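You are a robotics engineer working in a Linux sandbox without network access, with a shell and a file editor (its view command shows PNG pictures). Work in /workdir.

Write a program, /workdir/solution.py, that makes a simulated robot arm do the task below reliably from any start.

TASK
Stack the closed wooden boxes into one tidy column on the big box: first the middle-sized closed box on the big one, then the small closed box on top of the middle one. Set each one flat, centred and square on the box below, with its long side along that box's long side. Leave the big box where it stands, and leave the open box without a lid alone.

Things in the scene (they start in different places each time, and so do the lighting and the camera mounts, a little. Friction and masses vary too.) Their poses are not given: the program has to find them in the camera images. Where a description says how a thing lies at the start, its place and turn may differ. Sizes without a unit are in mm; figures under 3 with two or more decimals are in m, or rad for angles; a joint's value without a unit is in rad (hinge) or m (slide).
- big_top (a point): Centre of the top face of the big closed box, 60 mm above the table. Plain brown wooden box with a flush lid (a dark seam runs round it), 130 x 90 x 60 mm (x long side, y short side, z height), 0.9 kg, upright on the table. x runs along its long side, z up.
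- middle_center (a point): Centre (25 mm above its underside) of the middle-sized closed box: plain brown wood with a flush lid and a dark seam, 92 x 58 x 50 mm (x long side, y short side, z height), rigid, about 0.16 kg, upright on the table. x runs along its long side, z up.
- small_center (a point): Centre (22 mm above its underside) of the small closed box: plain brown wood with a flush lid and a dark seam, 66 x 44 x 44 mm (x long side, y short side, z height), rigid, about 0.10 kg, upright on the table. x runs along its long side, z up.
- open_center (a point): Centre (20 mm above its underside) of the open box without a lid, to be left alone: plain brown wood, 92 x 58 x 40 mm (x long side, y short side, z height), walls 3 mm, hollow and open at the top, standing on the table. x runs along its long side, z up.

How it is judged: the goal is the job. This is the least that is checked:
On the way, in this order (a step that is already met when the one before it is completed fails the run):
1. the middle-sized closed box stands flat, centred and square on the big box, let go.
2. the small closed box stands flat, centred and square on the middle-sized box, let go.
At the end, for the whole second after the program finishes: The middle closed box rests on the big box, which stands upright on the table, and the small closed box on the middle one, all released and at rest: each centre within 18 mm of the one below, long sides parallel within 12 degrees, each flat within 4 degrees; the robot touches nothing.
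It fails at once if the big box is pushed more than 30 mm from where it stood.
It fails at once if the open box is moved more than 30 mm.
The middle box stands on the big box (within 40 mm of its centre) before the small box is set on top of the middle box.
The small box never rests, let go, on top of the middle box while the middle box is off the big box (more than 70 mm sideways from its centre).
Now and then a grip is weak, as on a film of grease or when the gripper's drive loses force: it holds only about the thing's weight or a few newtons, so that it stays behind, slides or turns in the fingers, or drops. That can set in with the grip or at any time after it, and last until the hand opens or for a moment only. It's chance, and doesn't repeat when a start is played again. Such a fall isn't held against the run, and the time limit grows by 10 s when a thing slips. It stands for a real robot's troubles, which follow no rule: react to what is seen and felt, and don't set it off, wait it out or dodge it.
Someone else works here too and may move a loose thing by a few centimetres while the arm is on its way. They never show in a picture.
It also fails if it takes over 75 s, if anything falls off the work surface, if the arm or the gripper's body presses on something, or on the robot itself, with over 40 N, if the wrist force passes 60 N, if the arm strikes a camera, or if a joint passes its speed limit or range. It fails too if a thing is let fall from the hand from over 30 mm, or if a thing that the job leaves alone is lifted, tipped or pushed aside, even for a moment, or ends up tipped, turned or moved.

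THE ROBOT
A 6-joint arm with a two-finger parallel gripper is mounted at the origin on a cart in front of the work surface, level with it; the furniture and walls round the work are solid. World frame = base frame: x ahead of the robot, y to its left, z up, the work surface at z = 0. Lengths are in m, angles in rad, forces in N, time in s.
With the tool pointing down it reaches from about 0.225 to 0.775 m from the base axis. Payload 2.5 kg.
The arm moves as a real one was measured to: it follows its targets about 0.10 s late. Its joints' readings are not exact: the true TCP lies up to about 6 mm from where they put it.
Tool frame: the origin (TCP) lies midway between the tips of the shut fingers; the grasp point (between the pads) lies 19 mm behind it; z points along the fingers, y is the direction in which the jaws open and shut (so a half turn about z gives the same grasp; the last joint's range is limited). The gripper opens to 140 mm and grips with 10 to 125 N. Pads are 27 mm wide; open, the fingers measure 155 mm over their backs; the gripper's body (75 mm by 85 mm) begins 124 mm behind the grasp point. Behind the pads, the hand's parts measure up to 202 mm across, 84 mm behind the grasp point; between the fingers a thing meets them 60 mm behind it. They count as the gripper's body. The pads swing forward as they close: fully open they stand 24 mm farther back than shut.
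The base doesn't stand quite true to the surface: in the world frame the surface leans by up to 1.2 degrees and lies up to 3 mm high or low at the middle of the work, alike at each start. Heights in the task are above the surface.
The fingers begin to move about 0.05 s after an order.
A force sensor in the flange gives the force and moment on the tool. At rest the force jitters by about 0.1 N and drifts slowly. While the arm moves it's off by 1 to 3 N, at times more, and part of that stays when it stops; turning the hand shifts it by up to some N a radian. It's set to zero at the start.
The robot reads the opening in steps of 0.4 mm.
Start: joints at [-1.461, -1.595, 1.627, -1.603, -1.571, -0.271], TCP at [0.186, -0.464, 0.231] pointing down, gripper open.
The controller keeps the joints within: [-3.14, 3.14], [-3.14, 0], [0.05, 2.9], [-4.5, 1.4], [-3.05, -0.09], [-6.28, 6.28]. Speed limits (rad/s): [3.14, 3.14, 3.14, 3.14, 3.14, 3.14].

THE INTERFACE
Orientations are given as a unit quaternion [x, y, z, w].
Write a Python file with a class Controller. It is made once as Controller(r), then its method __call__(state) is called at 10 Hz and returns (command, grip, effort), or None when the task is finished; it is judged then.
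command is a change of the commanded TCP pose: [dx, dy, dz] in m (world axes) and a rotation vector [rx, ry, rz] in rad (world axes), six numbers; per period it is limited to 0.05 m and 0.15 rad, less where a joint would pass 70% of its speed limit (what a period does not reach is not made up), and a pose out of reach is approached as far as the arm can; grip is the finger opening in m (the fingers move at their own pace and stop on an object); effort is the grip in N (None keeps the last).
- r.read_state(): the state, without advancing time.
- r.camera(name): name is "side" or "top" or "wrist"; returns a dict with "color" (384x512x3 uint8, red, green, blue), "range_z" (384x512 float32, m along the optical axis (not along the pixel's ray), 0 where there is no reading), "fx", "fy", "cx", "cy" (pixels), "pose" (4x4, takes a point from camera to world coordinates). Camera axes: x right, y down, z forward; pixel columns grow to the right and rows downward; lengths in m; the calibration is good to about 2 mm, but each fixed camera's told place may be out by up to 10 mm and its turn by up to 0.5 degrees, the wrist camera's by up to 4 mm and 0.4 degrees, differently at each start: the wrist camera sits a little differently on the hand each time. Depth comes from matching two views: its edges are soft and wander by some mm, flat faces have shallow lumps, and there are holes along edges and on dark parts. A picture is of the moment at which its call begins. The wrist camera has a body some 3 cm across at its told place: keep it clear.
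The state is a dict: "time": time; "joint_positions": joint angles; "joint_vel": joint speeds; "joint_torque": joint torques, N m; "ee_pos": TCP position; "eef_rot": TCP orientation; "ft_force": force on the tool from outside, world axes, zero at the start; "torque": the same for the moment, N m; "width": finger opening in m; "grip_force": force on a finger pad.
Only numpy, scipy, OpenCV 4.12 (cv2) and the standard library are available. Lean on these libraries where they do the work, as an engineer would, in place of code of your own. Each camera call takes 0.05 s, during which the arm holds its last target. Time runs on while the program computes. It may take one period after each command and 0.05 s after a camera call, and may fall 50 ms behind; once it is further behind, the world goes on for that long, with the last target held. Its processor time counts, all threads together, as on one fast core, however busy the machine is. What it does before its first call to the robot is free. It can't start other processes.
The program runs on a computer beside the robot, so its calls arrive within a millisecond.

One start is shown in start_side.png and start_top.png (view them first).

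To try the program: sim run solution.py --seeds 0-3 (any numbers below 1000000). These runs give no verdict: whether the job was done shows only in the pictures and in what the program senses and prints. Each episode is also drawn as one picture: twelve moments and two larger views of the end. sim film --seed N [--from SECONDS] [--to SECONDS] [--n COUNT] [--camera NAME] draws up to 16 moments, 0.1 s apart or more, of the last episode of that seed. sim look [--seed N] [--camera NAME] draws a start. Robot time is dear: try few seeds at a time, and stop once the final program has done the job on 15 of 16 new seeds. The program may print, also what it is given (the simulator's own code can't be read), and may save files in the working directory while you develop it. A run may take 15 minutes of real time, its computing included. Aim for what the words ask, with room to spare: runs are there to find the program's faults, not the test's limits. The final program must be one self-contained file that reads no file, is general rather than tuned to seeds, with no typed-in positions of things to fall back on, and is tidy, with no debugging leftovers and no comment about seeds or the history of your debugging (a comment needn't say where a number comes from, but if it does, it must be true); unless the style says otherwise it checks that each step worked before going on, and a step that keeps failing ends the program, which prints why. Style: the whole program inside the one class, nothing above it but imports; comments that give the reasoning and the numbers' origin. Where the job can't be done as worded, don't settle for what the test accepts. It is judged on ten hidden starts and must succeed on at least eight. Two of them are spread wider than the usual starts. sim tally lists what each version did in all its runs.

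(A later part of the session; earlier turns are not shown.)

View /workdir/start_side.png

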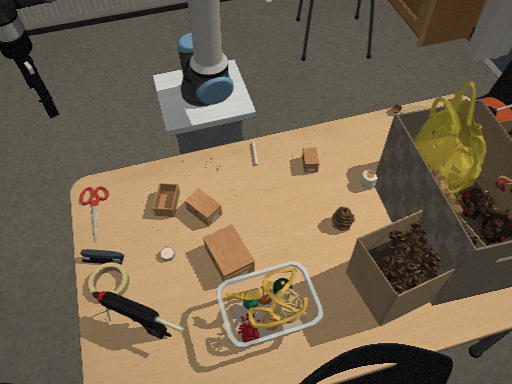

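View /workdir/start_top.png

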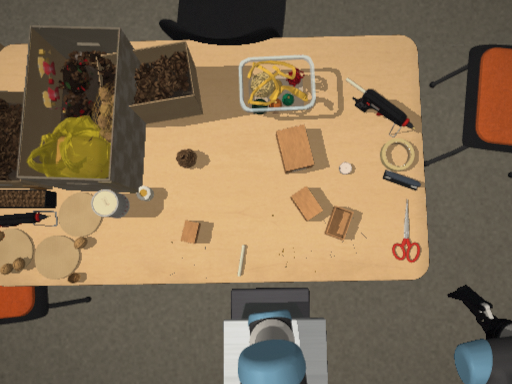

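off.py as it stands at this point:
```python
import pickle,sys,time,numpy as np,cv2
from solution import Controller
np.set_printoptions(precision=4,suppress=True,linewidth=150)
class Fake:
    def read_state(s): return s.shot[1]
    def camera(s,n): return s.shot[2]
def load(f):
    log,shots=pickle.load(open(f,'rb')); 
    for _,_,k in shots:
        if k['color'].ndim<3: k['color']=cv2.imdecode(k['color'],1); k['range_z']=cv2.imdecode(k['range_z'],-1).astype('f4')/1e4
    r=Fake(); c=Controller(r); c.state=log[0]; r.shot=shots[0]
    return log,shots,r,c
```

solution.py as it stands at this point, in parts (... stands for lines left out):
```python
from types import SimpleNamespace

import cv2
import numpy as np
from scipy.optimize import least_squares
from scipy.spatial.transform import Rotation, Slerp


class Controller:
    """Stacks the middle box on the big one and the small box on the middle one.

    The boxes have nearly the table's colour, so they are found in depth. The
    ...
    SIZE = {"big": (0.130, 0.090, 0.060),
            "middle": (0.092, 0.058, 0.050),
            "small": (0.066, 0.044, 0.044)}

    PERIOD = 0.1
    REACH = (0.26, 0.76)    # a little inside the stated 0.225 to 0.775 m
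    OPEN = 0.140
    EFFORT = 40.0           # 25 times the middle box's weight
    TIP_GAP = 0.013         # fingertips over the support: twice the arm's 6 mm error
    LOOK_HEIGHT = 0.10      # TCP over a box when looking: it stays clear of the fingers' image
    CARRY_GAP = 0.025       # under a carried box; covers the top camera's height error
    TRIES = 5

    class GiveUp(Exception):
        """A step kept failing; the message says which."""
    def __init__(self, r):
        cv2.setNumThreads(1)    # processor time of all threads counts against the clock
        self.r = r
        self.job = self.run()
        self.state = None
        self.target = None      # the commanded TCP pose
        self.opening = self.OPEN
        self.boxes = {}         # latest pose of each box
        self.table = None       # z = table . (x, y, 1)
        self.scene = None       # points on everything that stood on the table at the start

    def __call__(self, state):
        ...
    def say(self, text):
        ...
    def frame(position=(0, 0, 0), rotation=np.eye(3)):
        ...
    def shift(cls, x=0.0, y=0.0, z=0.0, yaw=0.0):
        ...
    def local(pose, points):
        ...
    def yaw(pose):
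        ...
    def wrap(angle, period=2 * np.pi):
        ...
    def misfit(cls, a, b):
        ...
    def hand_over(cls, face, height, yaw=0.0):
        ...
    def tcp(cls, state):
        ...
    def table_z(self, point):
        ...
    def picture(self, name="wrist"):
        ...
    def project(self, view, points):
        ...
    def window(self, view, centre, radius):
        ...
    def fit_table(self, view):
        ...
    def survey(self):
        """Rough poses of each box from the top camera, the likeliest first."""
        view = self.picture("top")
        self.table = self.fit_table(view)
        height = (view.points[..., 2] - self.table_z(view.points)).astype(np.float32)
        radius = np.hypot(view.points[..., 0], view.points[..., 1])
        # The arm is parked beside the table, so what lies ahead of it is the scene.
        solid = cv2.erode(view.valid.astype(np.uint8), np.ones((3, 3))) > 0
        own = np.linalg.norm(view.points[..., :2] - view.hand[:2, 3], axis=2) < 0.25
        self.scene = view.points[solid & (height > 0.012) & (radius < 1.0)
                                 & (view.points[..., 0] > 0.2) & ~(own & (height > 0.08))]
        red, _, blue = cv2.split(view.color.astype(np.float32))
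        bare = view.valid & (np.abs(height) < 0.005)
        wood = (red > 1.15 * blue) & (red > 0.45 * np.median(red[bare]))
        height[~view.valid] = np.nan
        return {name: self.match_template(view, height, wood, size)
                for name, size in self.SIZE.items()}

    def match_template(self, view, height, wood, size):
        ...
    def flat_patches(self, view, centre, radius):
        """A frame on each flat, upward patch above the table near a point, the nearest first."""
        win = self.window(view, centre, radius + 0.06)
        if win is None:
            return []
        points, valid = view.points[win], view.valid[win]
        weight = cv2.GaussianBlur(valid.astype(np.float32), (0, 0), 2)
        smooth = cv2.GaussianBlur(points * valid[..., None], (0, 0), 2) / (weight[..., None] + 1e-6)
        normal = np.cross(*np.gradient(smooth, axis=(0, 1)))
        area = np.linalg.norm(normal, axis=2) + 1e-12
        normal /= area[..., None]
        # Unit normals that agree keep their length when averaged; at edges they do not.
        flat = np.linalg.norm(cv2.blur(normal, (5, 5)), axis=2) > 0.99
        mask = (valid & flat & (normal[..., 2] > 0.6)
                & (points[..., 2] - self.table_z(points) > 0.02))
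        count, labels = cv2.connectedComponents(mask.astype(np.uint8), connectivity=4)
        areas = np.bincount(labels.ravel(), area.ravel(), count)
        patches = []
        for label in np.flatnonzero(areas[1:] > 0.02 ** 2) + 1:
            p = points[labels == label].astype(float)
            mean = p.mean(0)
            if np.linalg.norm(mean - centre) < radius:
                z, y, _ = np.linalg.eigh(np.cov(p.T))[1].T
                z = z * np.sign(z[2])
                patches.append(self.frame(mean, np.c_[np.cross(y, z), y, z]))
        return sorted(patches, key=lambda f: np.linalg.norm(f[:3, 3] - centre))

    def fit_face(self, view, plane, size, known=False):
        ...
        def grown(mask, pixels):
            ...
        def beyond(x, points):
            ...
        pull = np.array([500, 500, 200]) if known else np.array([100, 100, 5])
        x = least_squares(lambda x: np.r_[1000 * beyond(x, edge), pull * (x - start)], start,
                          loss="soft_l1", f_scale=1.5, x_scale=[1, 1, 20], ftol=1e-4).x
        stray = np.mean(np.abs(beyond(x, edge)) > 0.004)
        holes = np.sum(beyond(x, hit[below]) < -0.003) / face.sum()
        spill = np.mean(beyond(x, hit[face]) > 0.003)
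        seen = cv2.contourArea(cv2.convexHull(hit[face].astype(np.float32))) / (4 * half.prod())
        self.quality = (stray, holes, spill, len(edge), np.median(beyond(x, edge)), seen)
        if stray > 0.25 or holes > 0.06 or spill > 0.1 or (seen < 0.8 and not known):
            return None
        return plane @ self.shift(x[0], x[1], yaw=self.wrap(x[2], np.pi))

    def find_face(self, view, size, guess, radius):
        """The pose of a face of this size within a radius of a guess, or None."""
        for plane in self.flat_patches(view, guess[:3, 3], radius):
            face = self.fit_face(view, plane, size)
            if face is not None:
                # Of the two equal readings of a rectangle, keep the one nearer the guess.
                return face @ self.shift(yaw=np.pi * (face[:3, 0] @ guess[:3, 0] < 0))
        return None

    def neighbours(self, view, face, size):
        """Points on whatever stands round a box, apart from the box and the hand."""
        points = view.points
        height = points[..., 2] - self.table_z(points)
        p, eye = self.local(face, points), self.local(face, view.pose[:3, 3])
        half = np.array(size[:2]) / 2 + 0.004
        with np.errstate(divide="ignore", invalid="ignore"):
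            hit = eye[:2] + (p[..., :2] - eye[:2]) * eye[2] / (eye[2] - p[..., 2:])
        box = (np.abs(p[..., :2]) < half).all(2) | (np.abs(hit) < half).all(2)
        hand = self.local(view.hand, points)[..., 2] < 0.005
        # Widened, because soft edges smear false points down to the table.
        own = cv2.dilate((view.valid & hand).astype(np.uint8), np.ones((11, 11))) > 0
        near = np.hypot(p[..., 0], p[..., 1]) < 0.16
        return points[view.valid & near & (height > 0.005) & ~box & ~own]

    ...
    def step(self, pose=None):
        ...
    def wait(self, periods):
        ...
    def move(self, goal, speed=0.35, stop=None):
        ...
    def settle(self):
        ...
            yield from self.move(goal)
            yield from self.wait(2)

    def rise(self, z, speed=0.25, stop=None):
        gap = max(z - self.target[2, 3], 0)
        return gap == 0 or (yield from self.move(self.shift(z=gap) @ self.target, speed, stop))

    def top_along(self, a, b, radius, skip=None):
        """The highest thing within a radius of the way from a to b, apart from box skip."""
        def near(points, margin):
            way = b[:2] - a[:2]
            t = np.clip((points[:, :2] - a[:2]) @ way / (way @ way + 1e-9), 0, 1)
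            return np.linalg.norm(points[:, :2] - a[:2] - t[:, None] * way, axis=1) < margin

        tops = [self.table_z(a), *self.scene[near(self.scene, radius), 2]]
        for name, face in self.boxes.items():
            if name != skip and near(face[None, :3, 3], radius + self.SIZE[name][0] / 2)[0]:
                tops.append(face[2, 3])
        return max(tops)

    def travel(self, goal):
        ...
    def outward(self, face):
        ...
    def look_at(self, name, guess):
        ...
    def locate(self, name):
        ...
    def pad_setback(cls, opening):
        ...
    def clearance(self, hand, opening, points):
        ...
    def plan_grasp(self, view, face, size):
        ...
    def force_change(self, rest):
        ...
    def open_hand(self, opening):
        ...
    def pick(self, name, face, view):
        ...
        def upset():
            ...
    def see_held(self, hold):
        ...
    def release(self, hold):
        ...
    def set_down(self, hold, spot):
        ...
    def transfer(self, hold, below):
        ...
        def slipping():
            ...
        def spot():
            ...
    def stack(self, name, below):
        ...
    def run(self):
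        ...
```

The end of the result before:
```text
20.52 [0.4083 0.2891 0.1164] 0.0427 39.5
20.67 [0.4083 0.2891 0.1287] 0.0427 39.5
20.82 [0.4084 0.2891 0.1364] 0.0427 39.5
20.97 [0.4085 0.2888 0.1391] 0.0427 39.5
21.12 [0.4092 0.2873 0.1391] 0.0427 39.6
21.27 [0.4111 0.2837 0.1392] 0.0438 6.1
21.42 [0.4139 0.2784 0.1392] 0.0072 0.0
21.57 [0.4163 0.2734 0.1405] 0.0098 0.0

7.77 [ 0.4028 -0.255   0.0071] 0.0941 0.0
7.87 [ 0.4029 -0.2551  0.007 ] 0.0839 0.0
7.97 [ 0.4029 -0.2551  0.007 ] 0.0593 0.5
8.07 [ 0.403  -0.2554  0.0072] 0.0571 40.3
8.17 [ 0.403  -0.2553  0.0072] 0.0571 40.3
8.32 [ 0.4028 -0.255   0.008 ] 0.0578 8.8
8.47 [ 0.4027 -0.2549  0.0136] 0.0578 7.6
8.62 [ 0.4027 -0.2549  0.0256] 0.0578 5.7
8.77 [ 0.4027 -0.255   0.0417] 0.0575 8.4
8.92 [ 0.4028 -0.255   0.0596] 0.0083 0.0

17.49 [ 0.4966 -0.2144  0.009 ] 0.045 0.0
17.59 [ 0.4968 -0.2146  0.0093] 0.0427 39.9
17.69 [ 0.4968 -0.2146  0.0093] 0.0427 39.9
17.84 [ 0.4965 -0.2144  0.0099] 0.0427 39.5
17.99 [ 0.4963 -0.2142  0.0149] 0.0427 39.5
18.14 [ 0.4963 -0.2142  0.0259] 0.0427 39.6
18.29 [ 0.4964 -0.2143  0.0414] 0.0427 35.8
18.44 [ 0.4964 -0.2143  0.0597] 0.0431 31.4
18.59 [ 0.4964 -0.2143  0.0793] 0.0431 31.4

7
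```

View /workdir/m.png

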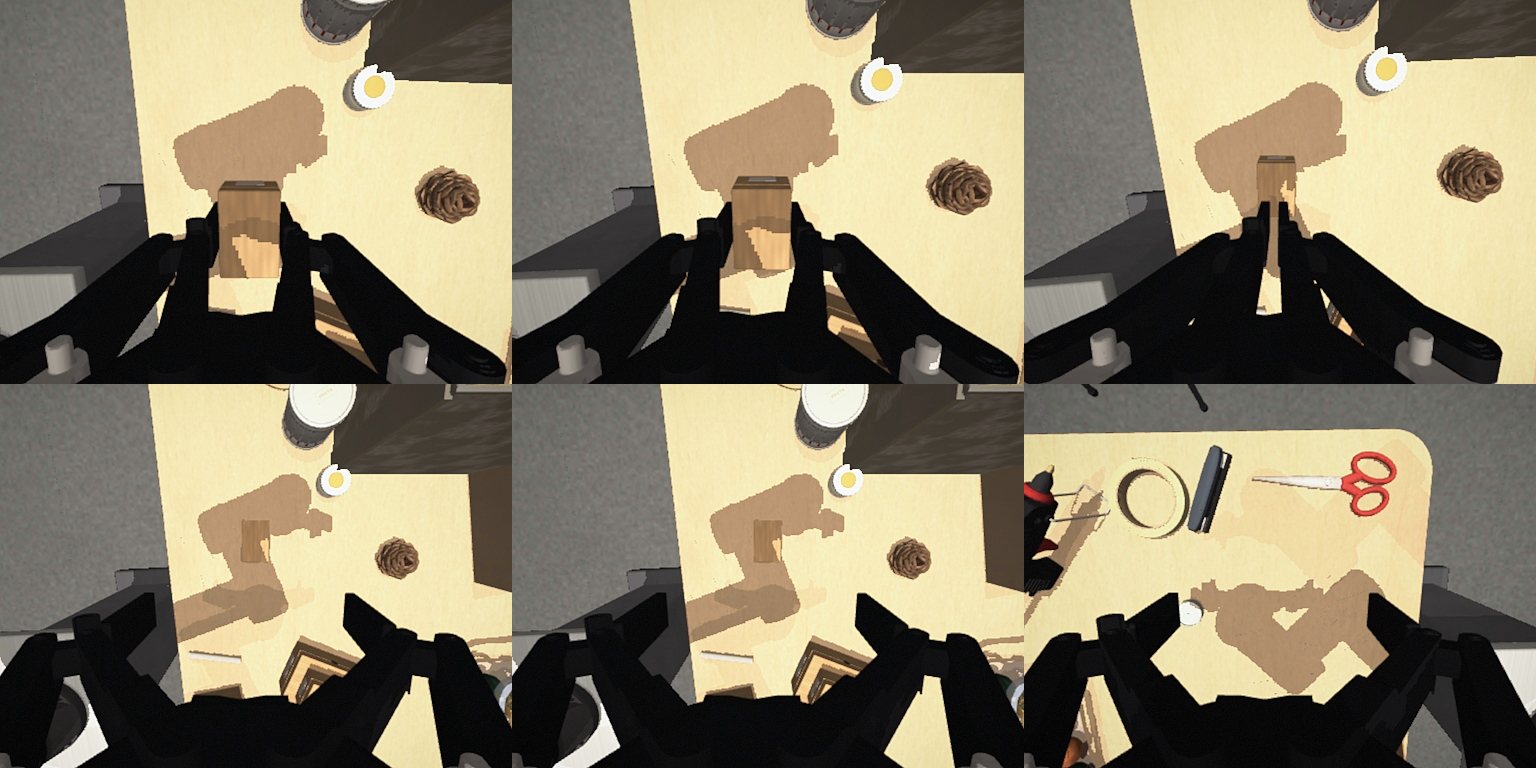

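```bash
cd /workdir; cat > t3.py <<'E'
from off import *
import glob
def fk(q):
    T=np.eye(4); out=[]
    for t,d,a,al in zip(q,[.1625,0,0,.1333,.0997,.0996],[0,-.425,-.3922,0,0,0],[np.pi/2,0,0,np.pi/2,-np.pi/2,0]):
        c,s,ca,sa=np.cos(t),np.sin(t),np.cos(al),np.sin(al)
        T=T@np.array([[c,-s*ca,s*sa,a*c],[s,c*ca,-c*sa,a*s],[0,sa,ca,d],[0,0,0,1]]); out.append(T[:3,3]*[-1,-1,1])
    return out
ims=[]
for f in sorted(glob.glob('data/r*'))[:6]:
    log,shots,r,c=load(f); s=log[100]; print(fk(s['joint_positions'])[4]-s['ee_pos'])
    c.survey(); im=shots[0][2]['color'][...,::-1].copy(); v=c.picture('top')
    for u,w in c.project(v,c.scene).round().astype(int): im[w,u]=(255,0,0)
    ims.append(cv2.resize(im[90:290,110:450],None,fx=2,fy=2,interpolation=0))
cv2.imwrite('m.png',np.vstack([np.hstack(ims[:3]),np.hstack(ims[3:])]))
log,shots,r,c=load('data/r5885adc6.pkl')
cv2.imwrite('n.png',np.hstack([cv2.resize(shots[i][2]['color'][...,::-1],None,fx=2,fy=2,interpolation=2) for i in (1,2)]))
E
python3 t3.py
```

View /workdir/m.png

View /workdir/n.png

```text
[-0.0034  0.0002  0.3433]
[-0.0015  0.001   0.3433]
[-0.0042  0.0017  0.3433]
[-0.0018 -0.0001  0.3433]
[ 0.0009 -0.0004  0.3433]
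[-0.0001  0.001   0.3433]
```

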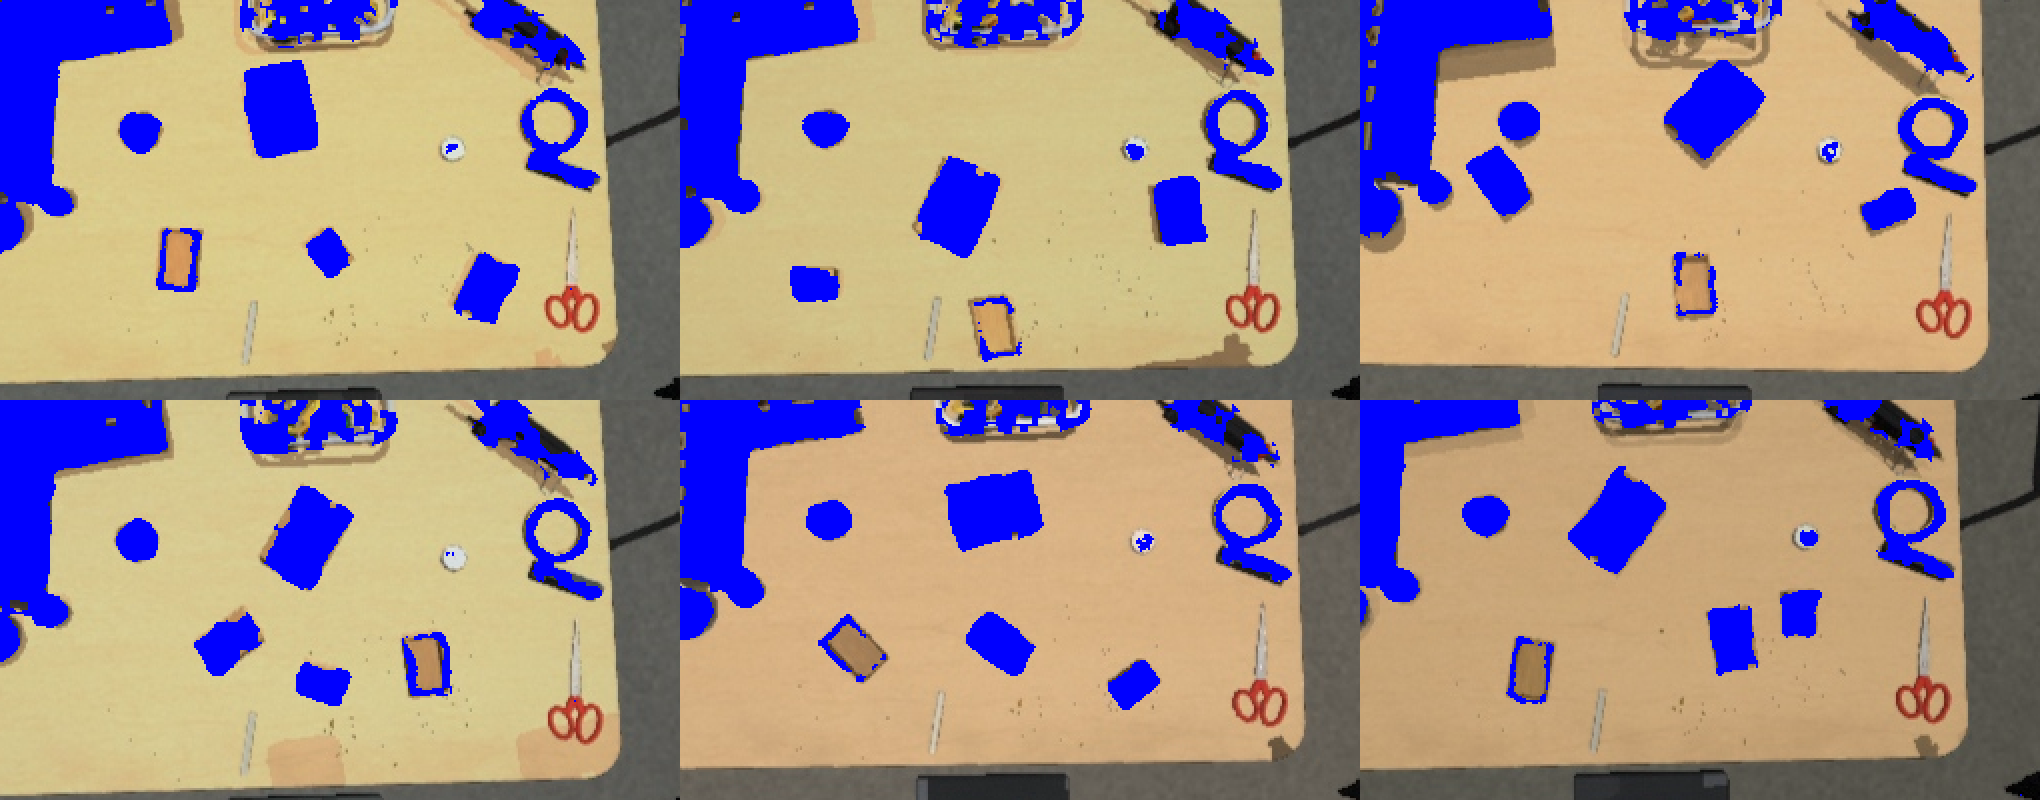

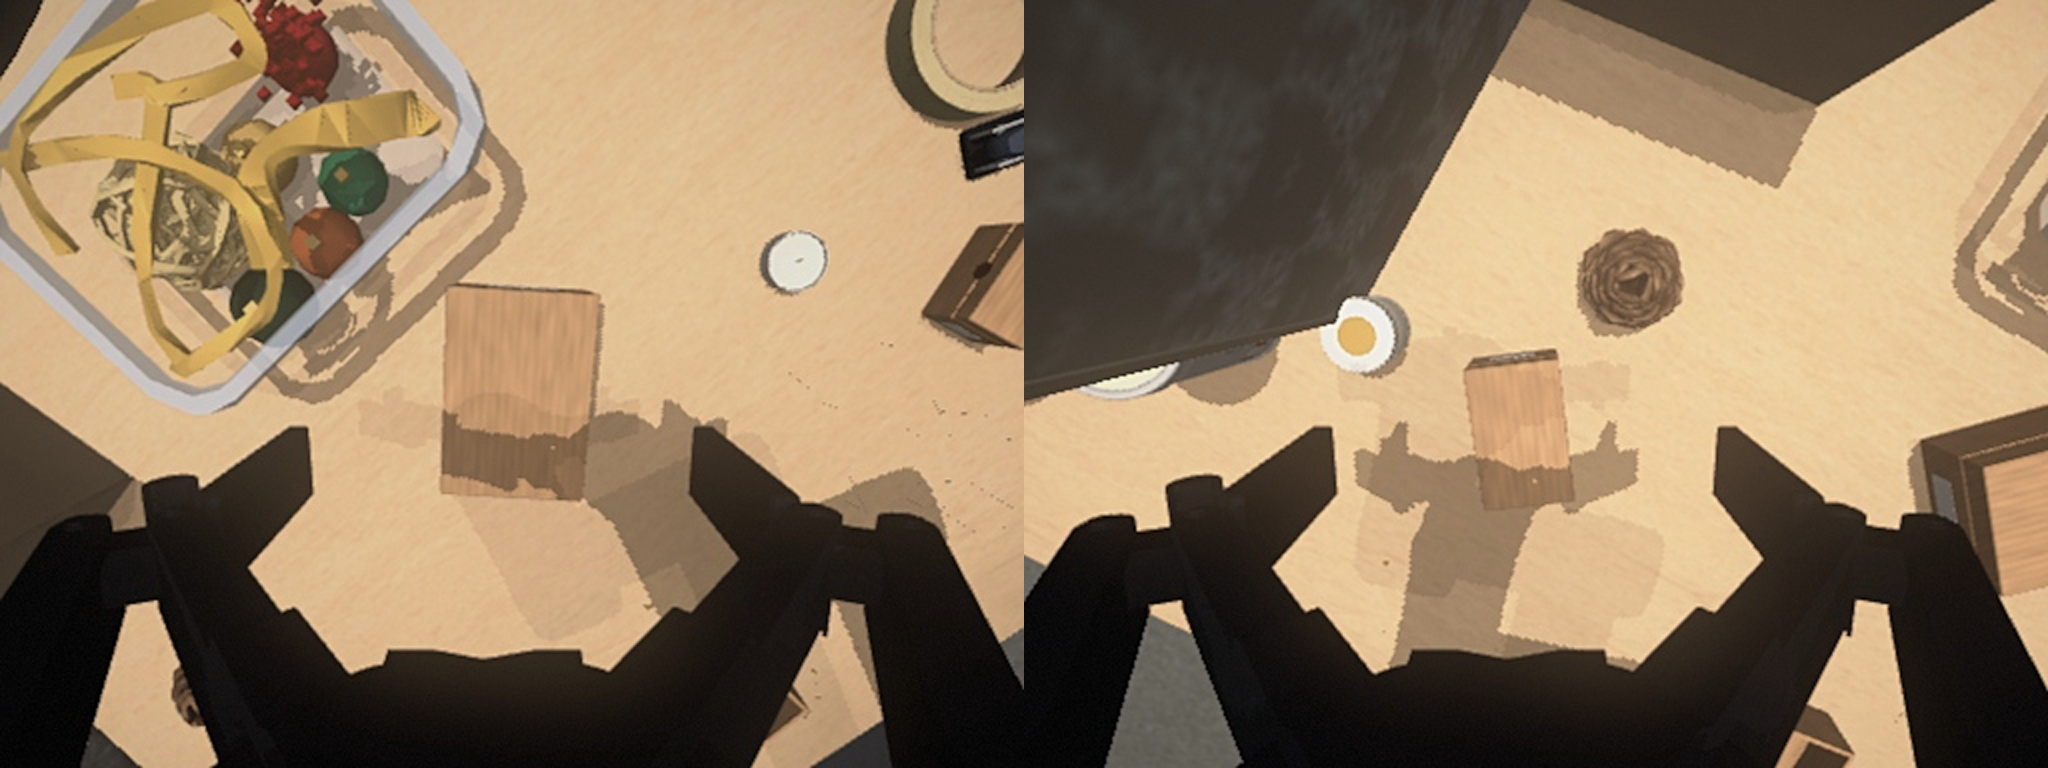

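```bash
cd /workdir; python3 - <<'E'
s=open('solution.py').read()
def rep(a,b):
    global s
    assert s.count(a)==1,a
    s=s.replace(a,b)
rep("""    EFFORT = 40.0           # 25 times the middle box's weight
""","""    EFFORT = 30.0           # about 20 times the middle box's weight
""")
rep("""    TRIES = 5
""","""    TRIES = 8
    TIP_ANGLE = np.radians(65)  # these boxes topple at 49 degrees at most: atan(58 / 50)
""")
rep("""        self.boxes = {}         # latest pose of each box
""","""        self.guesses = {}       # where the top camera saw each box
        self.boxes = {}         # latest pose of each box
        self.fallen = set()     # boxes that may no longer stand upright
""")
rep("""        self.scene = None       # points on everything that stood on the table at the start
""","""        self.scene = None       # points on everything that stood on the table at the start
        self.bare = None        # points on the bare table
""")
a=s.index("        # The arm is parked"); b=s.index("        wood = ")
s=s[:a]+'''        solid = cv2.erode(view.valid.astype(np.uint8), np.ones((3, 3))) > 0
        # The arm is parked off the table's corner and is no part of the scene.
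        arm = (np.linalg.norm(view.points[..., :2] - view.hand[:2, 3], axis=2) < 0.25) & (height > 0.08)
        ahead = solid & (radius < 1.0) & (view.points[..., 0] > 0.2) & ~arm
        # The table shows lumps of 2 mm rms, and the open box's thin walls only some 15 mm high.
        self.scene = view.points[ahead & (height > 0.009)]
        bare = ahead & (np.abs(height) < 0.009)
        self.bare = view.points[bare]
        red, _, blue = cv2.split(view.color.astype(np.float32))
'''+s[b:]
rep("""        wood = (red""","""        # Brown, and not as dark as the pine cones are.
        wood = (red""")
rep("if np.linalg.norm(mean - centre) < radius:","if np.hypot(*(mean - centre)[:2]) < radius:")
rep("        self.quality = (stray, holes, spill, len(edge), np.median(beyond(x, edge)), seen)\n","")
rep("from scipy.spatial.t","from scipy.spatial import cKDTree\nfrom scipy.spatial.t")
rep("""    def neighbours(self""",'''    def find_box(self, view, name, guess, radius):
        """A box near a guess: its upper face and its size as it lies, or None."""
        long, short, high = self.SIZE[name]
        sizes = [(long, short, high)]
        if name in self.fallen:
            sizes += [(long, high, short), (short, high, long)]
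        for size in dict.fromkeys(sizes):
            face = self.find_face(view, size, guess, radius)
            if face is None:
                continue
            # A level box stands on the table or the column; a leaning one anywhere above.
            under = face[2, 3] - size[2] * face[2, 2] - self.table_z(face[:3, 3])
            levels = np.cumsum([0, self.SIZE["big"][2], self.SIZE["middle"][2]])
            if np.abs(under - levels).min() < 0.005 or (face[2, 2] < 0.998 and under > -0.004):
                self.boxes[name] = face
                return SimpleNamespace(name=name, face=face, size=size, view=view)
        return None

    def neighbours(self''')
a=s.index("    def top_along")
s=s[:a]+'''    def safe_height(self, goal, skip=None, under=0.0):
        """The TCP height that clears the way to a goal, with a load reaching under below it."""
        a, way = self.target[:2, 3], goal[:2, 3] - self.target[:2, 3]

        def distance(points):
            t = np.clip((points[:, :2] - a) @ way / (way @ way + 1e-9), 0, 1)
            return np.linalg.norm(points[:, :2] - a - t[:, None] * way, axis=1)

        # Pads and load reach 80 mm sideways and the knuckles, 70 mm higher, 101 mm;
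        # the top camera adds 20 mm of doubt. Thin walls may be as high as the open box.
        gap = distance(self.scene)
        heights = [self.table_z(goal[:3, 3]) + 0.04 + under,
                   *(self.scene[gap < 0.10, 2] + under), *(self.scene[gap < 0.125, 2] - 0.07)]
        for name, face in self.boxes.items():
            if name != skip and distance(face[None, :3, 3])[0] < 0.08 + self.SIZE[name][0] / 2:
                heights.append(face[2, 3] + under)
        return max(heights) + self.CARRY_GAP

    def travel(self, goal):
        """Takes the empty hand, open, to a pose or as near above it as is safe."""
        z = self.safe_height(goal)
        yield from self.rise(z)
        self.opening = self.OPEN
        yield from self.move(self.shift(z=max(z - goal[2, 3], 0)) @ goal)
        yield from self.settle()

    def open_hand(self, opening):
        self.opening = opening
        for _ in range(10):
            yield self.step()
            if self.state["width"] > opening - 0.003:
                break

    # ----------------------------------------------------------------- looking

    def heading(self, position):
        """Where the camera should point: outwards, and so that carrying needs little turning."""
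        outward = position[:2] / np.hypot(*position[:2])
        if "big" not in self.boxes:
            return outward
        along = self.boxes["big"][:2, 0]
        return along * np.sign(along @ self.boxes["big"][:2, 3]) + 0.5 * outward

    def look_at(self, name, guess, radius=0.09, height=LOOK_HEIGHT):
        """Holds the camera over a guess and measures the box, if it is there."""
        flip = guess[:2, 0] @ self.heading(guess[:3, 3]) < 0
        level = self.shift(*guess[:3, 3], yaw=self.yaw(guess) + np.pi * flip)
        yield from self.travel(self.hand_over(level, height))
        for _ in range(2):
            view = self.picture()
            self.table = self.fit_table(view)
            box = self.find_box(view, name, level, radius)
            if box is not None:
                return box
            yield from self.wait(1)
        return None

    def locate(self, name):
        """Measures a box where it was last seen, or else searches for it."""
        if name not in self.boxes:
            raise self.GiveUp(f"the top camera does not show the {name} box")
        last = self.boxes[name]
        box = yield from self.look_at(name, last)
        # A box never yet seen closely may be at the survey's other guesses. One that has
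        # rolled away is looked for from higher up, first from here and then from all round.
        others = self.guesses.pop(name, [])[1:]
        around = [self.shift(x, y) @ last
                  for x, y in [(0, 0), (-0.12, 0), (0, -0.15), (0.12, 0), (0, 0.15)]]
        if box is None:
            for guess in others + around:
                box = yield from self.look_at(name, guess, 0.25, 0.18)
                if box is not None:
                    return (yield from self.look_at(name, box.face)) or box
            raise self.GiveUp(f"cannot find the {name} box")
        return box

    def find_lid(self, box):
        return 4
        yield

    # ---------------------------------------------------------------- grasping

    @classmethod
    def pad_setback(cls, opening):
        """How far the tips stand behind the TCP: 24 mm when open, swinging on an arc."""
        return 0.024 * (opening / cls.OPEN) ** 2

    def clearance(self, hand, opening, points):
        """Sideways room between some points and the hand as it comes along its axis to a pose."""
        p = self.local(hand, points)
        # Each part: how far behind the TCP it begins, its x range and its half width in y.
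        parts = [(0.0, -0.0135, 0.0135, opening / 2 + 0.0075),     # pads
                 (0.07, -0.02, 0.02, opening / 2 + 0.031),         # knuckles
                 (0.143, -0.0375, 0.0375, 0.065),                  # body and links
                 (0.20, 0.0, 0.09, 0.03)]                          # camera
        room = np.ones(len(p))
        for back, x0, x1, y in parts:
            dx = np.maximum(np.maximum(x0 - p[:, 0], p[:, 0] - x1), 0)
            gap = np.hypot(dx, np.maximum(np.abs(p[:, 1]) - y, 0))
            room = np.where(p[:, 2] < 0.006 - back, np.minimum(room, gap), room)
        # A few stray depth points are not an obstacle.
        return np.partition(np.r_[room, np.ones(6)], 5)[5]

    def plan_grasp(self, box, quarters):
        """The grasp with room for the fingers that is nearest the plain one, or None.

        The plain grasp is central and across the short side. The hand may be
        turned from the box's long side by any of the given quarter turns.
        """
        face, size = box.face, box.size
        tall = self.scene[self.scene[:, 2] > face[2, 3] + 0.06]
        tall = tall[np.linalg.norm(tall[:, :2] - face[:2, 3], axis=1) < 0.16]
        points = np.vstack([self.neighbours(box.view, face, size)[::2], tall])
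        options = []
        for quarter in quarters:
            span, length = (size[1], size[0]) if quarter % 2 == 0 else (size[0], size[1])
            depth = min(size[2] - self.TIP_GAP, 0.055) + self.pad_setback(span)
            for along in np.array([0, -0.5, 0.5, -1, 1]) * (length / 2 - 0.016):
                grip = self.hand_over(np.eye(4), -depth, quarter * np.pi / 2) @ self.shift(x=along)
                # On a leaning box the lower fingertip has to stay off the table.
                hand = face @ grip
                dip = 0.0135 * abs(hand[2, 0]) + (span / 2 + 0.025) * abs(hand[2, 1])
                short = self.table_z(hand[:3, 3]) + 0.005 - (hand[2, 3] - dip)
                grip = grip @ self.shift(z=-max(short, 0) / face[2, 2])
                hand = face @ grip
                if grip[2, 3] > -0.018:
                    continue
                backwards = hand[:2, 0] @ self.heading(hand[:3, 3]) < 0
                for play in (0.018, 0.012, 0.007):
                    room = self.clearance(hand, span + 2 * play, points)
                    # Counted in metres of room on the tighter side of a finger, up to 12 mm.
                    merit = (min(room, play, 0.012) + 0.1 * min(room, 0.012) + 0.01 * play
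                             - 0.004 * (quarter % 2) - 0.002 * backwards - 0.2 * abs(along))
                    options.append(SimpleNamespace(merit=merit, room=room, grip=grip, span=span,
                                                   opening=span + 2 * play))
        return max((o for o in options if o.room > 0.003), key=lambda o: o.merit, default=None)

    def approach(self, box, quarters):
        """Brings the hand just over a box until a look from there bears out the plan."""
        for _ in range(3):
            grasp = self.plan_grasp(box, quarters)
            if grasp is None:
                self.say(f"no room for the fingers round the {box.name} box")
                return None
            above = box.face @ grasp.grip @ self.shift(z=grasp.grip[2, 3] - 0.025)
            self.opening = grasp.opening
            change = self.misfit(self.target, above)
            if change.turn > 30 or change.rise > 0.12:
                # Large turns are made up high, and long descents straight.
                yield from self.move(self.shift(z=self.target[2, 3] - above[2, 3]) @ above)
            yield from self.move(above, 0.25)
            yield from self.settle()
            # Someone may have moved the box or a neighbour while the arm was coming.
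            view = self.picture()
            face = self.find_face(view, box.size, box.face, 0.08)
            if face is None:
                self.say(f"the {box.name} box is no longer under the hand")
                return None
            moved = self.misfit(box.face, face)
            box.face, box.view, self.boxes[box.name] = face, view, face
            room = self.clearance(face @ grasp.grip, grasp.opening,
                                  self.neighbours(view, face, box.size))
            if moved.offset < 0.005 and moved.turn < 6 and room > min(grasp.room / 2, 0.006):
                return grasp
        return None

    def pick(self, box, quarters=range(4)):
        """Takes a box and lifts it a little. Returns the hold, or None with the hand empty."""
        grasp = yield from self.approach(box, quarters)
        if grasp is None:
            return None
        above, rest = self.target, self.state["ft_force"]

        def upset():
            if np.linalg.norm(self.state["ft_force"] - rest) > 8:    # moving alone gives 1 to 3 N
                return True
            now = self.find_face(self.picture(), box.size, box.face, 0.06)
            moved = self.misfit(box.face, box.face if now is None else now)
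            return moved.offset > 0.006 or moved.turn > 10

        if not (yield from self.move(box.face @ grasp.grip, 0.12, upset)):
            self.say(f"the {box.name} box moved, or the hand touched something")
            yield from self.move(above, 0.2)
            return None
        yield from self.wait(1)
        self.opening = 0.0
        for _ in range(10):
            width = self.state["width"]
            yield self.step()
            if width < grasp.opening - 0.004 and width - self.state["width"] < 0.0005:
                break
        hold = SimpleNamespace(name=box.name, size=box.size, grasp=grasp,
                               face=np.linalg.inv(grasp.grip))
        self.slipped(hold)
        if abs(self.state["width"] - grasp.span) > 0.005:
            self.say(f"the fingers did not close on the {box.name} box")
            yield from self.release(hold)
            return None

        # A grip that cannot bear the box shows in the first 20 mm, where going back is harmless.
        stood = self.target @ hold.face
        if not (yield from self.rise(self.target[2, 3] + 0.02, 0.1, lambda: self.slipped(hold))):
            self.say(f"the {box.name} box slips as it is lifted")
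            yield from self.wait(2)
            self.slipped(hold)
            if not self.dropped(hold):
                gap = (self.target @ hold.face)[2, 3] - stood[2, 3]
                yield from self.move(self.shift(z=-max(gap - 0.001, 0)) @ self.target, 0.04)
            yield from self.release(hold)
            return None
        return hold

    def dropped(self, hold):
        return self.state["width"] < hold.grasp.span - 0.008

    def slipped(self, hold):
        """Looks at the held box; if it has moved in the hand, notes its new pose there."""
        if self.dropped(hold):
            return True
        view = self.picture()
        face = self.find_face(view, hold.size, view.hand @ hold.face, 0.045)
        if face is None:
            # Turned so far that its face is out of sight.
            hold.face, hold.unseen = hold.face, True
            return False
        self.boxes[hold.name] = face
        face = np.linalg.inv(view.hand) @ face
        moved = self.misfit(hold.face, face)
        if max(moved.offset, abs(moved.rise)) < 0.002 and moved.tilt < 2:
            return False
        hold.face = face
        return True
'''
open('part.py','w').write(s)
E
```

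```bash
cd /workdir; python3 - <<'E'
s=open('part.py').read()
def rep(a,b):
    global s
    assert s.count(a)==1,a
    s=s.replace(a,b)
a=s.index("        self.slipped(hold)\n        if abs")
s=s[:a]+'''        if abs(self.state["width"] - grasp.span) > 0.005 or not self.see_held(hold):
            self.say(f"the fingers did not close on the {box.name} box")
            yield from self.release(hold)
            return None

        # A grip that cannot bear the box shows in the first 20 mm, where going back is harmless.
        stood = self.target @ hold.face
        if not (yield from self.rise(self.target[2, 3] + 0.02, 0.1, self.slip_watch(hold))):
            self.say(f"the {box.name} box slips as it is lifted")
            yield from self.wait(2)
            if self.see_held(hold):
                gap = (self.target @ hold.face)[2, 3] - stood[2, 3]
                yield from self.move(self.shift(z=-max(gap - 0.001, 0)) @ self.target, 0.04)
            yield from self.release(hold)
            return None
        return hold

    def dropped(self, hold):
        return self.state["width"] < hold.grasp.span - 0.008

    def see_held(self, hold):
        """Measures the box's pose in the hand afresh. False if it is not seen there."""
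        if self.dropped(hold):
            return False
        view = self.picture()
        face = self.find_face(view, hold.size, view.hand @ hold.face, 0.045)
        if face is None or self.local(view.hand, face[:3, 3])[2] > 0.005:
            return False
        hold.face, self.boxes[hold.name] = np.linalg.inv(view.hand) @ face, face
        return True

    def slip_watch(self, hold):
        """A test for move(): has the box shifted in the hand since now? Noise is under 1 mm."""
        before = hold.face

        def slipped():
            if not self.see_held(hold):
                return True
            moved = self.misfit(before, hold.face)
            return max(moved.offset, abs(moved.rise)) > 0.003 or moved.tilt > 3

        return slipped

    def release(self, hold):
        """Opens no wider than the grasp had room for, and draws the fingers off the box."""
        yield from self.open_hand(hold.grasp.opening)
        yield from self.move(self.target @ self.shift(z=-0.06), 0.2)

    # ---------------------------------------------------------------- carrying

    def lowest(self, face, size):
        """The height of a box's lowest corner."""
        return face[2, 3] - size[2] * face[2, 2] - np.abs(face[2, :2]) @ size[:2] / 2

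    def still_held(self, hold):
        """After a slip: is the box still in the hand, and its pose there known?"""
        yield from self.wait(2)
        for _ in range(3):
            if self.see_held(hold):
                return True
            yield from self.wait(1)
        self.fallen.add(hold.name)
        if self.dropped(hold):
            self.say(f"the {hold.name} box has dropped")
            x, y = self.boxes[hold.name][:2, 3]
            self.boxes[hold.name] = self.shift(x, y, self.table_z(np.array([x, y])) + hold.size[2],
                                               self.yaw(self.target))
        else:
            # It has swung round. It may hang 30 mm lower now, so it is put down by feel.
            self.say(f"the {hold.name} box has turned in the fingers")
            spot = self.free_spot(hold)
            goal = spot @ np.linalg.inv(hold.face)
            z = self.safe_height(goal, hold.name, 0.07)
            yield from self.rise(z)
            yield from self.move(self.shift(z=z - goal[2, 3]) @ goal, 0.2)
            yield from self.touch_down(hold, spot, 0.035, 0.008)
        yield from self.release(hold)
        return False

    def carry(self, hold, spot):
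        """Brings the box over a spot (where its face is to be). False, hand empty, if it is lost."""
        for _ in range(self.TRIES):
            # After a slip the way is planned anew for the box as it now sits in the hand.
            goal = spot @ np.linalg.inv(hold.face)
            under = max(h[2, 3] - self.lowest(h @ hold.face, hold.size) for h in (self.target, goal))
            z = self.safe_height(goal, hold.name, under)
            slipped = self.slip_watch(hold)
            if ((yield from self.rise(z, 0.2, slipped))
                    and (yield from self.move(self.shift(z=z - goal[2, 3]) @ goal, 0.35, slipped))):
                lower = self.shift(z=self.CARRY_GAP) @ goal
                if z - lower[2, 3] < 0.01 or (yield from self.move(lower, 0.15, slipped)):
                    yield from self.settle()
                    return (yield from self.still_held(hold)) if slipped() else True
            self.say(f"the {hold.name} box slips")
            if not (yield from self.still_held(hold)):
                return False
        raise self.GiveUp(f"the {hold.name} box keeps slipping")

    def touch_down(self, hold, spot, early=0.004, late=0.005):
        """Lowers the box until it is borne, expecting that between early and late of the spot."""
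        goal = spot @ np.linalg.inv(hold.face)
        yield from self.move(self.shift(z=early) @ goal, 0.1, lambda: self.dropped(hold))
        yield from self.wait(2)
        rest = self.state["ft_force"]
        # 1 mm a period keeps the push near 10 N although the arm stops late. A weak grip
        # gives no force, as the box just slides in the fingers: then the depth limit ends it.
        for _ in range(round((early + late) / 0.001)):
            if self.dropped(hold):
                self.fallen.add(hold.name)
                break
            yield self.step(self.shift(z=-0.001) @ self.target)
            if self.state["ft_force"][2] - rest[2] > 3.5:
                yield self.step(self.shift(z=self.state["ee_pos"][2] - self.target[2, 3]) @ self.target)
                break
        self.boxes[hold.name] = spot

    def set_down(self, hold, spot, early=0.004, late=0.005):
        """From just over a spot, puts the box on it, watching it until it is almost there."""
        for _ in range(3):
            near = self.shift(z=early) @ spot @ np.linalg.inv(hold.face)
            if (yield from self.move(near, 0.06, self.slip_watch(hold))):
                break
            if not (yield from self.still_held(hold)):
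                return
        yield from self.touch_down(hold, spot, early, late)
        yield from self.release(hold)

    def free_spot(self, hold, tipping=False):
        """Where the held box's face would be on a clear piece of table nearby.

        For tipping, the hand will lean over to the left, square to the arm's plane,
        which turns only the fifth joint and keeps the wrist high; it needs room there.
        """
        things = [self.scene[::2]]
        grid = np.stack(np.meshgrid([-.5, 0, .5], [-.5, 0, .5], [0]), -1).reshape(-1, 3)
        for name, face in self.boxes.items():
            if name != hold.name:
                things.append(face[:3, 3] + (grid * self.SIZE[name]) @ face[:3, :3].T)
        things = np.vstack(things)
        things = things[np.hypot(things[:, 0], things[:, 1]) < 0.8]
        # The leaning hand's underside rises at the tipping angle and passes over a thing,
        # with 35 mm to spare, only this far out. The wrist ends 0.47 m out, 0.11 m high.
        height = np.maximum(things[:, 2] - self.table_z(things), 0.04)
        blocks = np.where(height > 0.09, 0.47, (height + 0.035) * np.tan(self.TIP_ANGLE)) * tipping
        bare = cKDTree(self.bare[::4, :2])
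        ring = 0.07 * np.array([[1, 0], [-1, 0], [0, 1], [0, -1]])
        options = []
        for radius in np.arange(0.36, 0.63, 0.03):
            for azimuth in np.radians(np.arange(-45, 46, 4)):
                xy = radius * np.array([np.cos(azimuth), np.sin(azimuth)])
                if bare.query(xy + ring)[0].max() > 0.04:      # too near the table's edge
                    continue
                # The wrist is 0.343 m behind the TCP and 0.133 m left of the arm's plane.
                plane = azimuth + np.arcsin((0.343 * np.sin(self.TIP_ANGLE) - 0.133) / radius)
                left = np.array([-np.sin(plane), np.cos(plane)])
                d = things[:, :2] - xy
                room = np.hypot(*(d - np.clip(d @ left, 0, blocks)[:, None] * left).T).min()
                merit = min(room, 0.12) - 0.05 * np.linalg.norm(xy - self.target[:2, 3])
                options.append((merit, room, xy, plane - np.pi / 2 if tipping else azimuth))
        _, room, xy, yaw = max(options, key=lambda o: o[0])
        if room < 0.08:
            raise self.GiveUp(f"no free place on the table for the {hold.name} box")
        return self.shift(*xy, self.table_z(xy) + hold.size[2], yaw - self.yaw(hold.grasp.grip))

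    def put_aside(self, hold):
        spot = self.free_spot(hold)
        if (yield from self.carry(hold, spot)):
            # The table's height here is known only as well as the arm's 6 mm and its lean.
            yield from self.set_down(hold, spot, 0.010, 0.009)

    def tip_over(self, hold):
        """Rolls the box a quarter turn, so that the side facing the camera comes up.

        The hand leans over, stands the box on an edge well past its balance and lets go.
        """
        spot = self.free_spot(hold, tipping=True)
        if not (yield from self.carry(hold, spot)):
            return
        jaws = (spot @ np.linalg.inv(hold.face))[:3, 1]
        roll = self.frame(rotation=Rotation.from_rotvec(self.TIP_ANGLE * jaws).as_matrix())
        middle = self.shift(z=-hold.size[2] / 2)
        leaning = self.frame((spot @ middle)[:3, 3], (roll @ spot)[:3, :3]) @ np.linalg.inv(middle)
        leaning[2, 3] += self.table_z(spot[:3, 3]) - self.lowest(leaning, hold.size)
        yield from self.move(self.shift(z=0.03) @ leaning @ np.linalg.inv(hold.face))
        yield from self.settle()
        yield from self.touch_down(hold, leaning, 0.012, 0.009)
        yield from self.release(hold)
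        self.boxes[hold.name] = spot

    # --------------------------------------------------------------------- job

    def stands_on(self, name, below):
        """Is a box flat, centred and square on another, to within half of what is allowed?"""
        error = self.misfit(self.boxes[below], self.boxes[name])
        return (error.offset < 0.009 and error.turn < 6 and error.tilt < 2
                and abs(error.rise - self.SIZE[name][2]) < 0.006)

    def confirm(self, view, name):
        """Refines a partly hidden box's pose. False if it is no longer about where it was."""
        face = self.fit_face(view, self.boxes[name], self.SIZE[name], known=True)
        if face is None or self.misfit(self.boxes[name], face).offset > 0.008:
            return False
        self.boxes[name] = face
        return True

    def put_on(self, hold, below):
        """Sets the held box on another. False if that one has first to be put right."""
        def spot():
            spots = [self.boxes[below] @ self.shift(z=hold.size[2], yaw=y) for y in (0, np.pi)]
            return max(spots, key=lambda s: (s @ np.linalg.inv(hold.face))[:2, 0] @ self.target[:2, 0]
                       + (s @ np.linalg.inv(hold.face))[:2, 0] @ s[:2, 3] / np.hypot(*s[:2, 3]))

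        if not (yield from self.carry(hold, spot())):
            return True
        if not self.confirm(self.picture(), below):
            # The held box hides most of the lower one; from 130 mm back all of it shows.
            self.say(f"the {below} box is not where it was")
            back = self.shift(*(-0.13 * self.target[:2, 0]), 0.01) @ spot()
            if not (yield from self.carry(hold, back)):
                return True
            face = self.find_face(self.picture(), self.SIZE[below], self.boxes[below], 0.08)
            if face is None:
                yield from self.put_aside(hold)
                return False
            self.boxes[below] = face
            if not (yield from self.carry(hold, spot())):
                return True
        if below == "middle" and not self.stands_on("middle", "big"):
            yield from self.put_aside(hold)
            return False
        yield from self.set_down(hold, spot())
        return True

    def stack(self, name, below):
        """Works until a box is seen to stand on the one below. False if that one has moved."""
        for _ in range(self.TRIES):
            box = yield from self.locate(name)
            lid = (yield from self.find_lid(box)) if name in self.fallen else None
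            if lid is None:
                self.fallen.discard(name)
                if (self.confirm(box.view, below) and self.stands_on(name, below)
                        and (below == "big" or self.stands_on("middle", "big"))):
                    self.say(f"the {name} box stands on the {below} box")
                    return True
                hold = yield from self.pick(box)
                if hold is not None and not (yield from self.put_on(hold, below)):
                    return False
            else:
                self.say(f"the {name} box has toppled")
                # With no room for the grasp that tipping needs, it is first moved into the open.
                room = self.plan_grasp(box, lid) is not None
                hold = yield from self.pick(box, lid if room else range(4))
                if hold is not None:
                    yield from self.tip_over(hold) if room else self.put_aside(hold)
        raise self.GiveUp(f"the {name} box is not on the {below} box after {self.TRIES} tries")

    def start(self):
        self.target = self.tcp(self.state)
        self.guesses = self.survey()
        self.boxes = {name: found[0] for name, found in self.guesses.items() if found}
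        # From here on the closed boxes are followed one by one, and are no part of the scene.
        for name, face in self.boxes.items():
            half = np.array(self.SIZE[name][:2]) / 2 + 0.015
            self.scene = self.scene[(np.abs(self.local(face, self.scene)[:, :2]) > half).any(1)]

    def run(self):
        self.start()
        for _ in range(3):
            yield from self.locate("big")
            if (yield from self.stack("middle", "big")) and (yield from self.stack("small", "middle")):
                return
        raise self.GiveUp("the lower boxes keep moving")
'''
rep("        return 4\n","        return None\n")
open('solution.py','w').write(s)
E
cat > exp1.py <<'E'
_B2=Controller
class Controller(_B2):
    def views(s,box):
        s.say(f"seen {box.size} {box.face[:3,3]} shot {len(s.rec)-1}")
        lv=s.shift(*box.face[:3,3],yaw=s.yaw(box.face))
        h=s.hand_over(lv,.04)@s.shift(x=-.03,y=.13)
        yield from s.travel(h); s.picture()
    def run(s):
        s.start(); yield from s.locate('big')
        for name,qs in (('small',(1,1)),('middle',(0,))):
            for q in qs:
                box=yield from s.locate(name); yield from s.views(box); box=yield from s.locate(name)
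                s.fallen.add(name)
                hold=yield from s.pick(box,[q])
                if hold: yield from s.tip_over(hold)
                s.say('tipped')
            box=yield from s.locate(name); yield from s.views(box)
E
cat solution.py devtail.py exp1.py > dev.py; sim run dev.py --seeds 6
```

```text
seed 6: ran (74.36 s, 1.71 s of it while the program computed)
  peaks (forces smoothed over 0.04 s; joint_speed as a share of its limit): {'wrist_N': 9.13, 'joint_speed': 0.6}
  printed:
      4.4 s  seen (0.066, 0.044, 0.044) [ 0.43183125 -0.06316975  0.0424861 ] shot 2
     22.6 s  tipped
     26.5 s  seen (0.066, 0.044, 0.044) [ 0.38426656 -0.04446253  0.0418395 ] shot 62
     45.7 s  tipped
     49.6 s  seen (0.066, 0.044, 0.044) [ 0.38686828 -0.01749131  0.04166711] shot 128
     53.8 s  seen (0.092, 0.058, 0.05) [ 0.38230299 -0.23815332  0.05011083] shot 130
     67.2 s  tipped
     68.9 s  seen (0.092, 0.058, 0.05) [0.36260839 0.14908231 0.29818895] shot 176
    data/rfcc2cd0f.pkl
seed 6 drawn, picture: /workdir/pics/film_12_6.png
1 run
```

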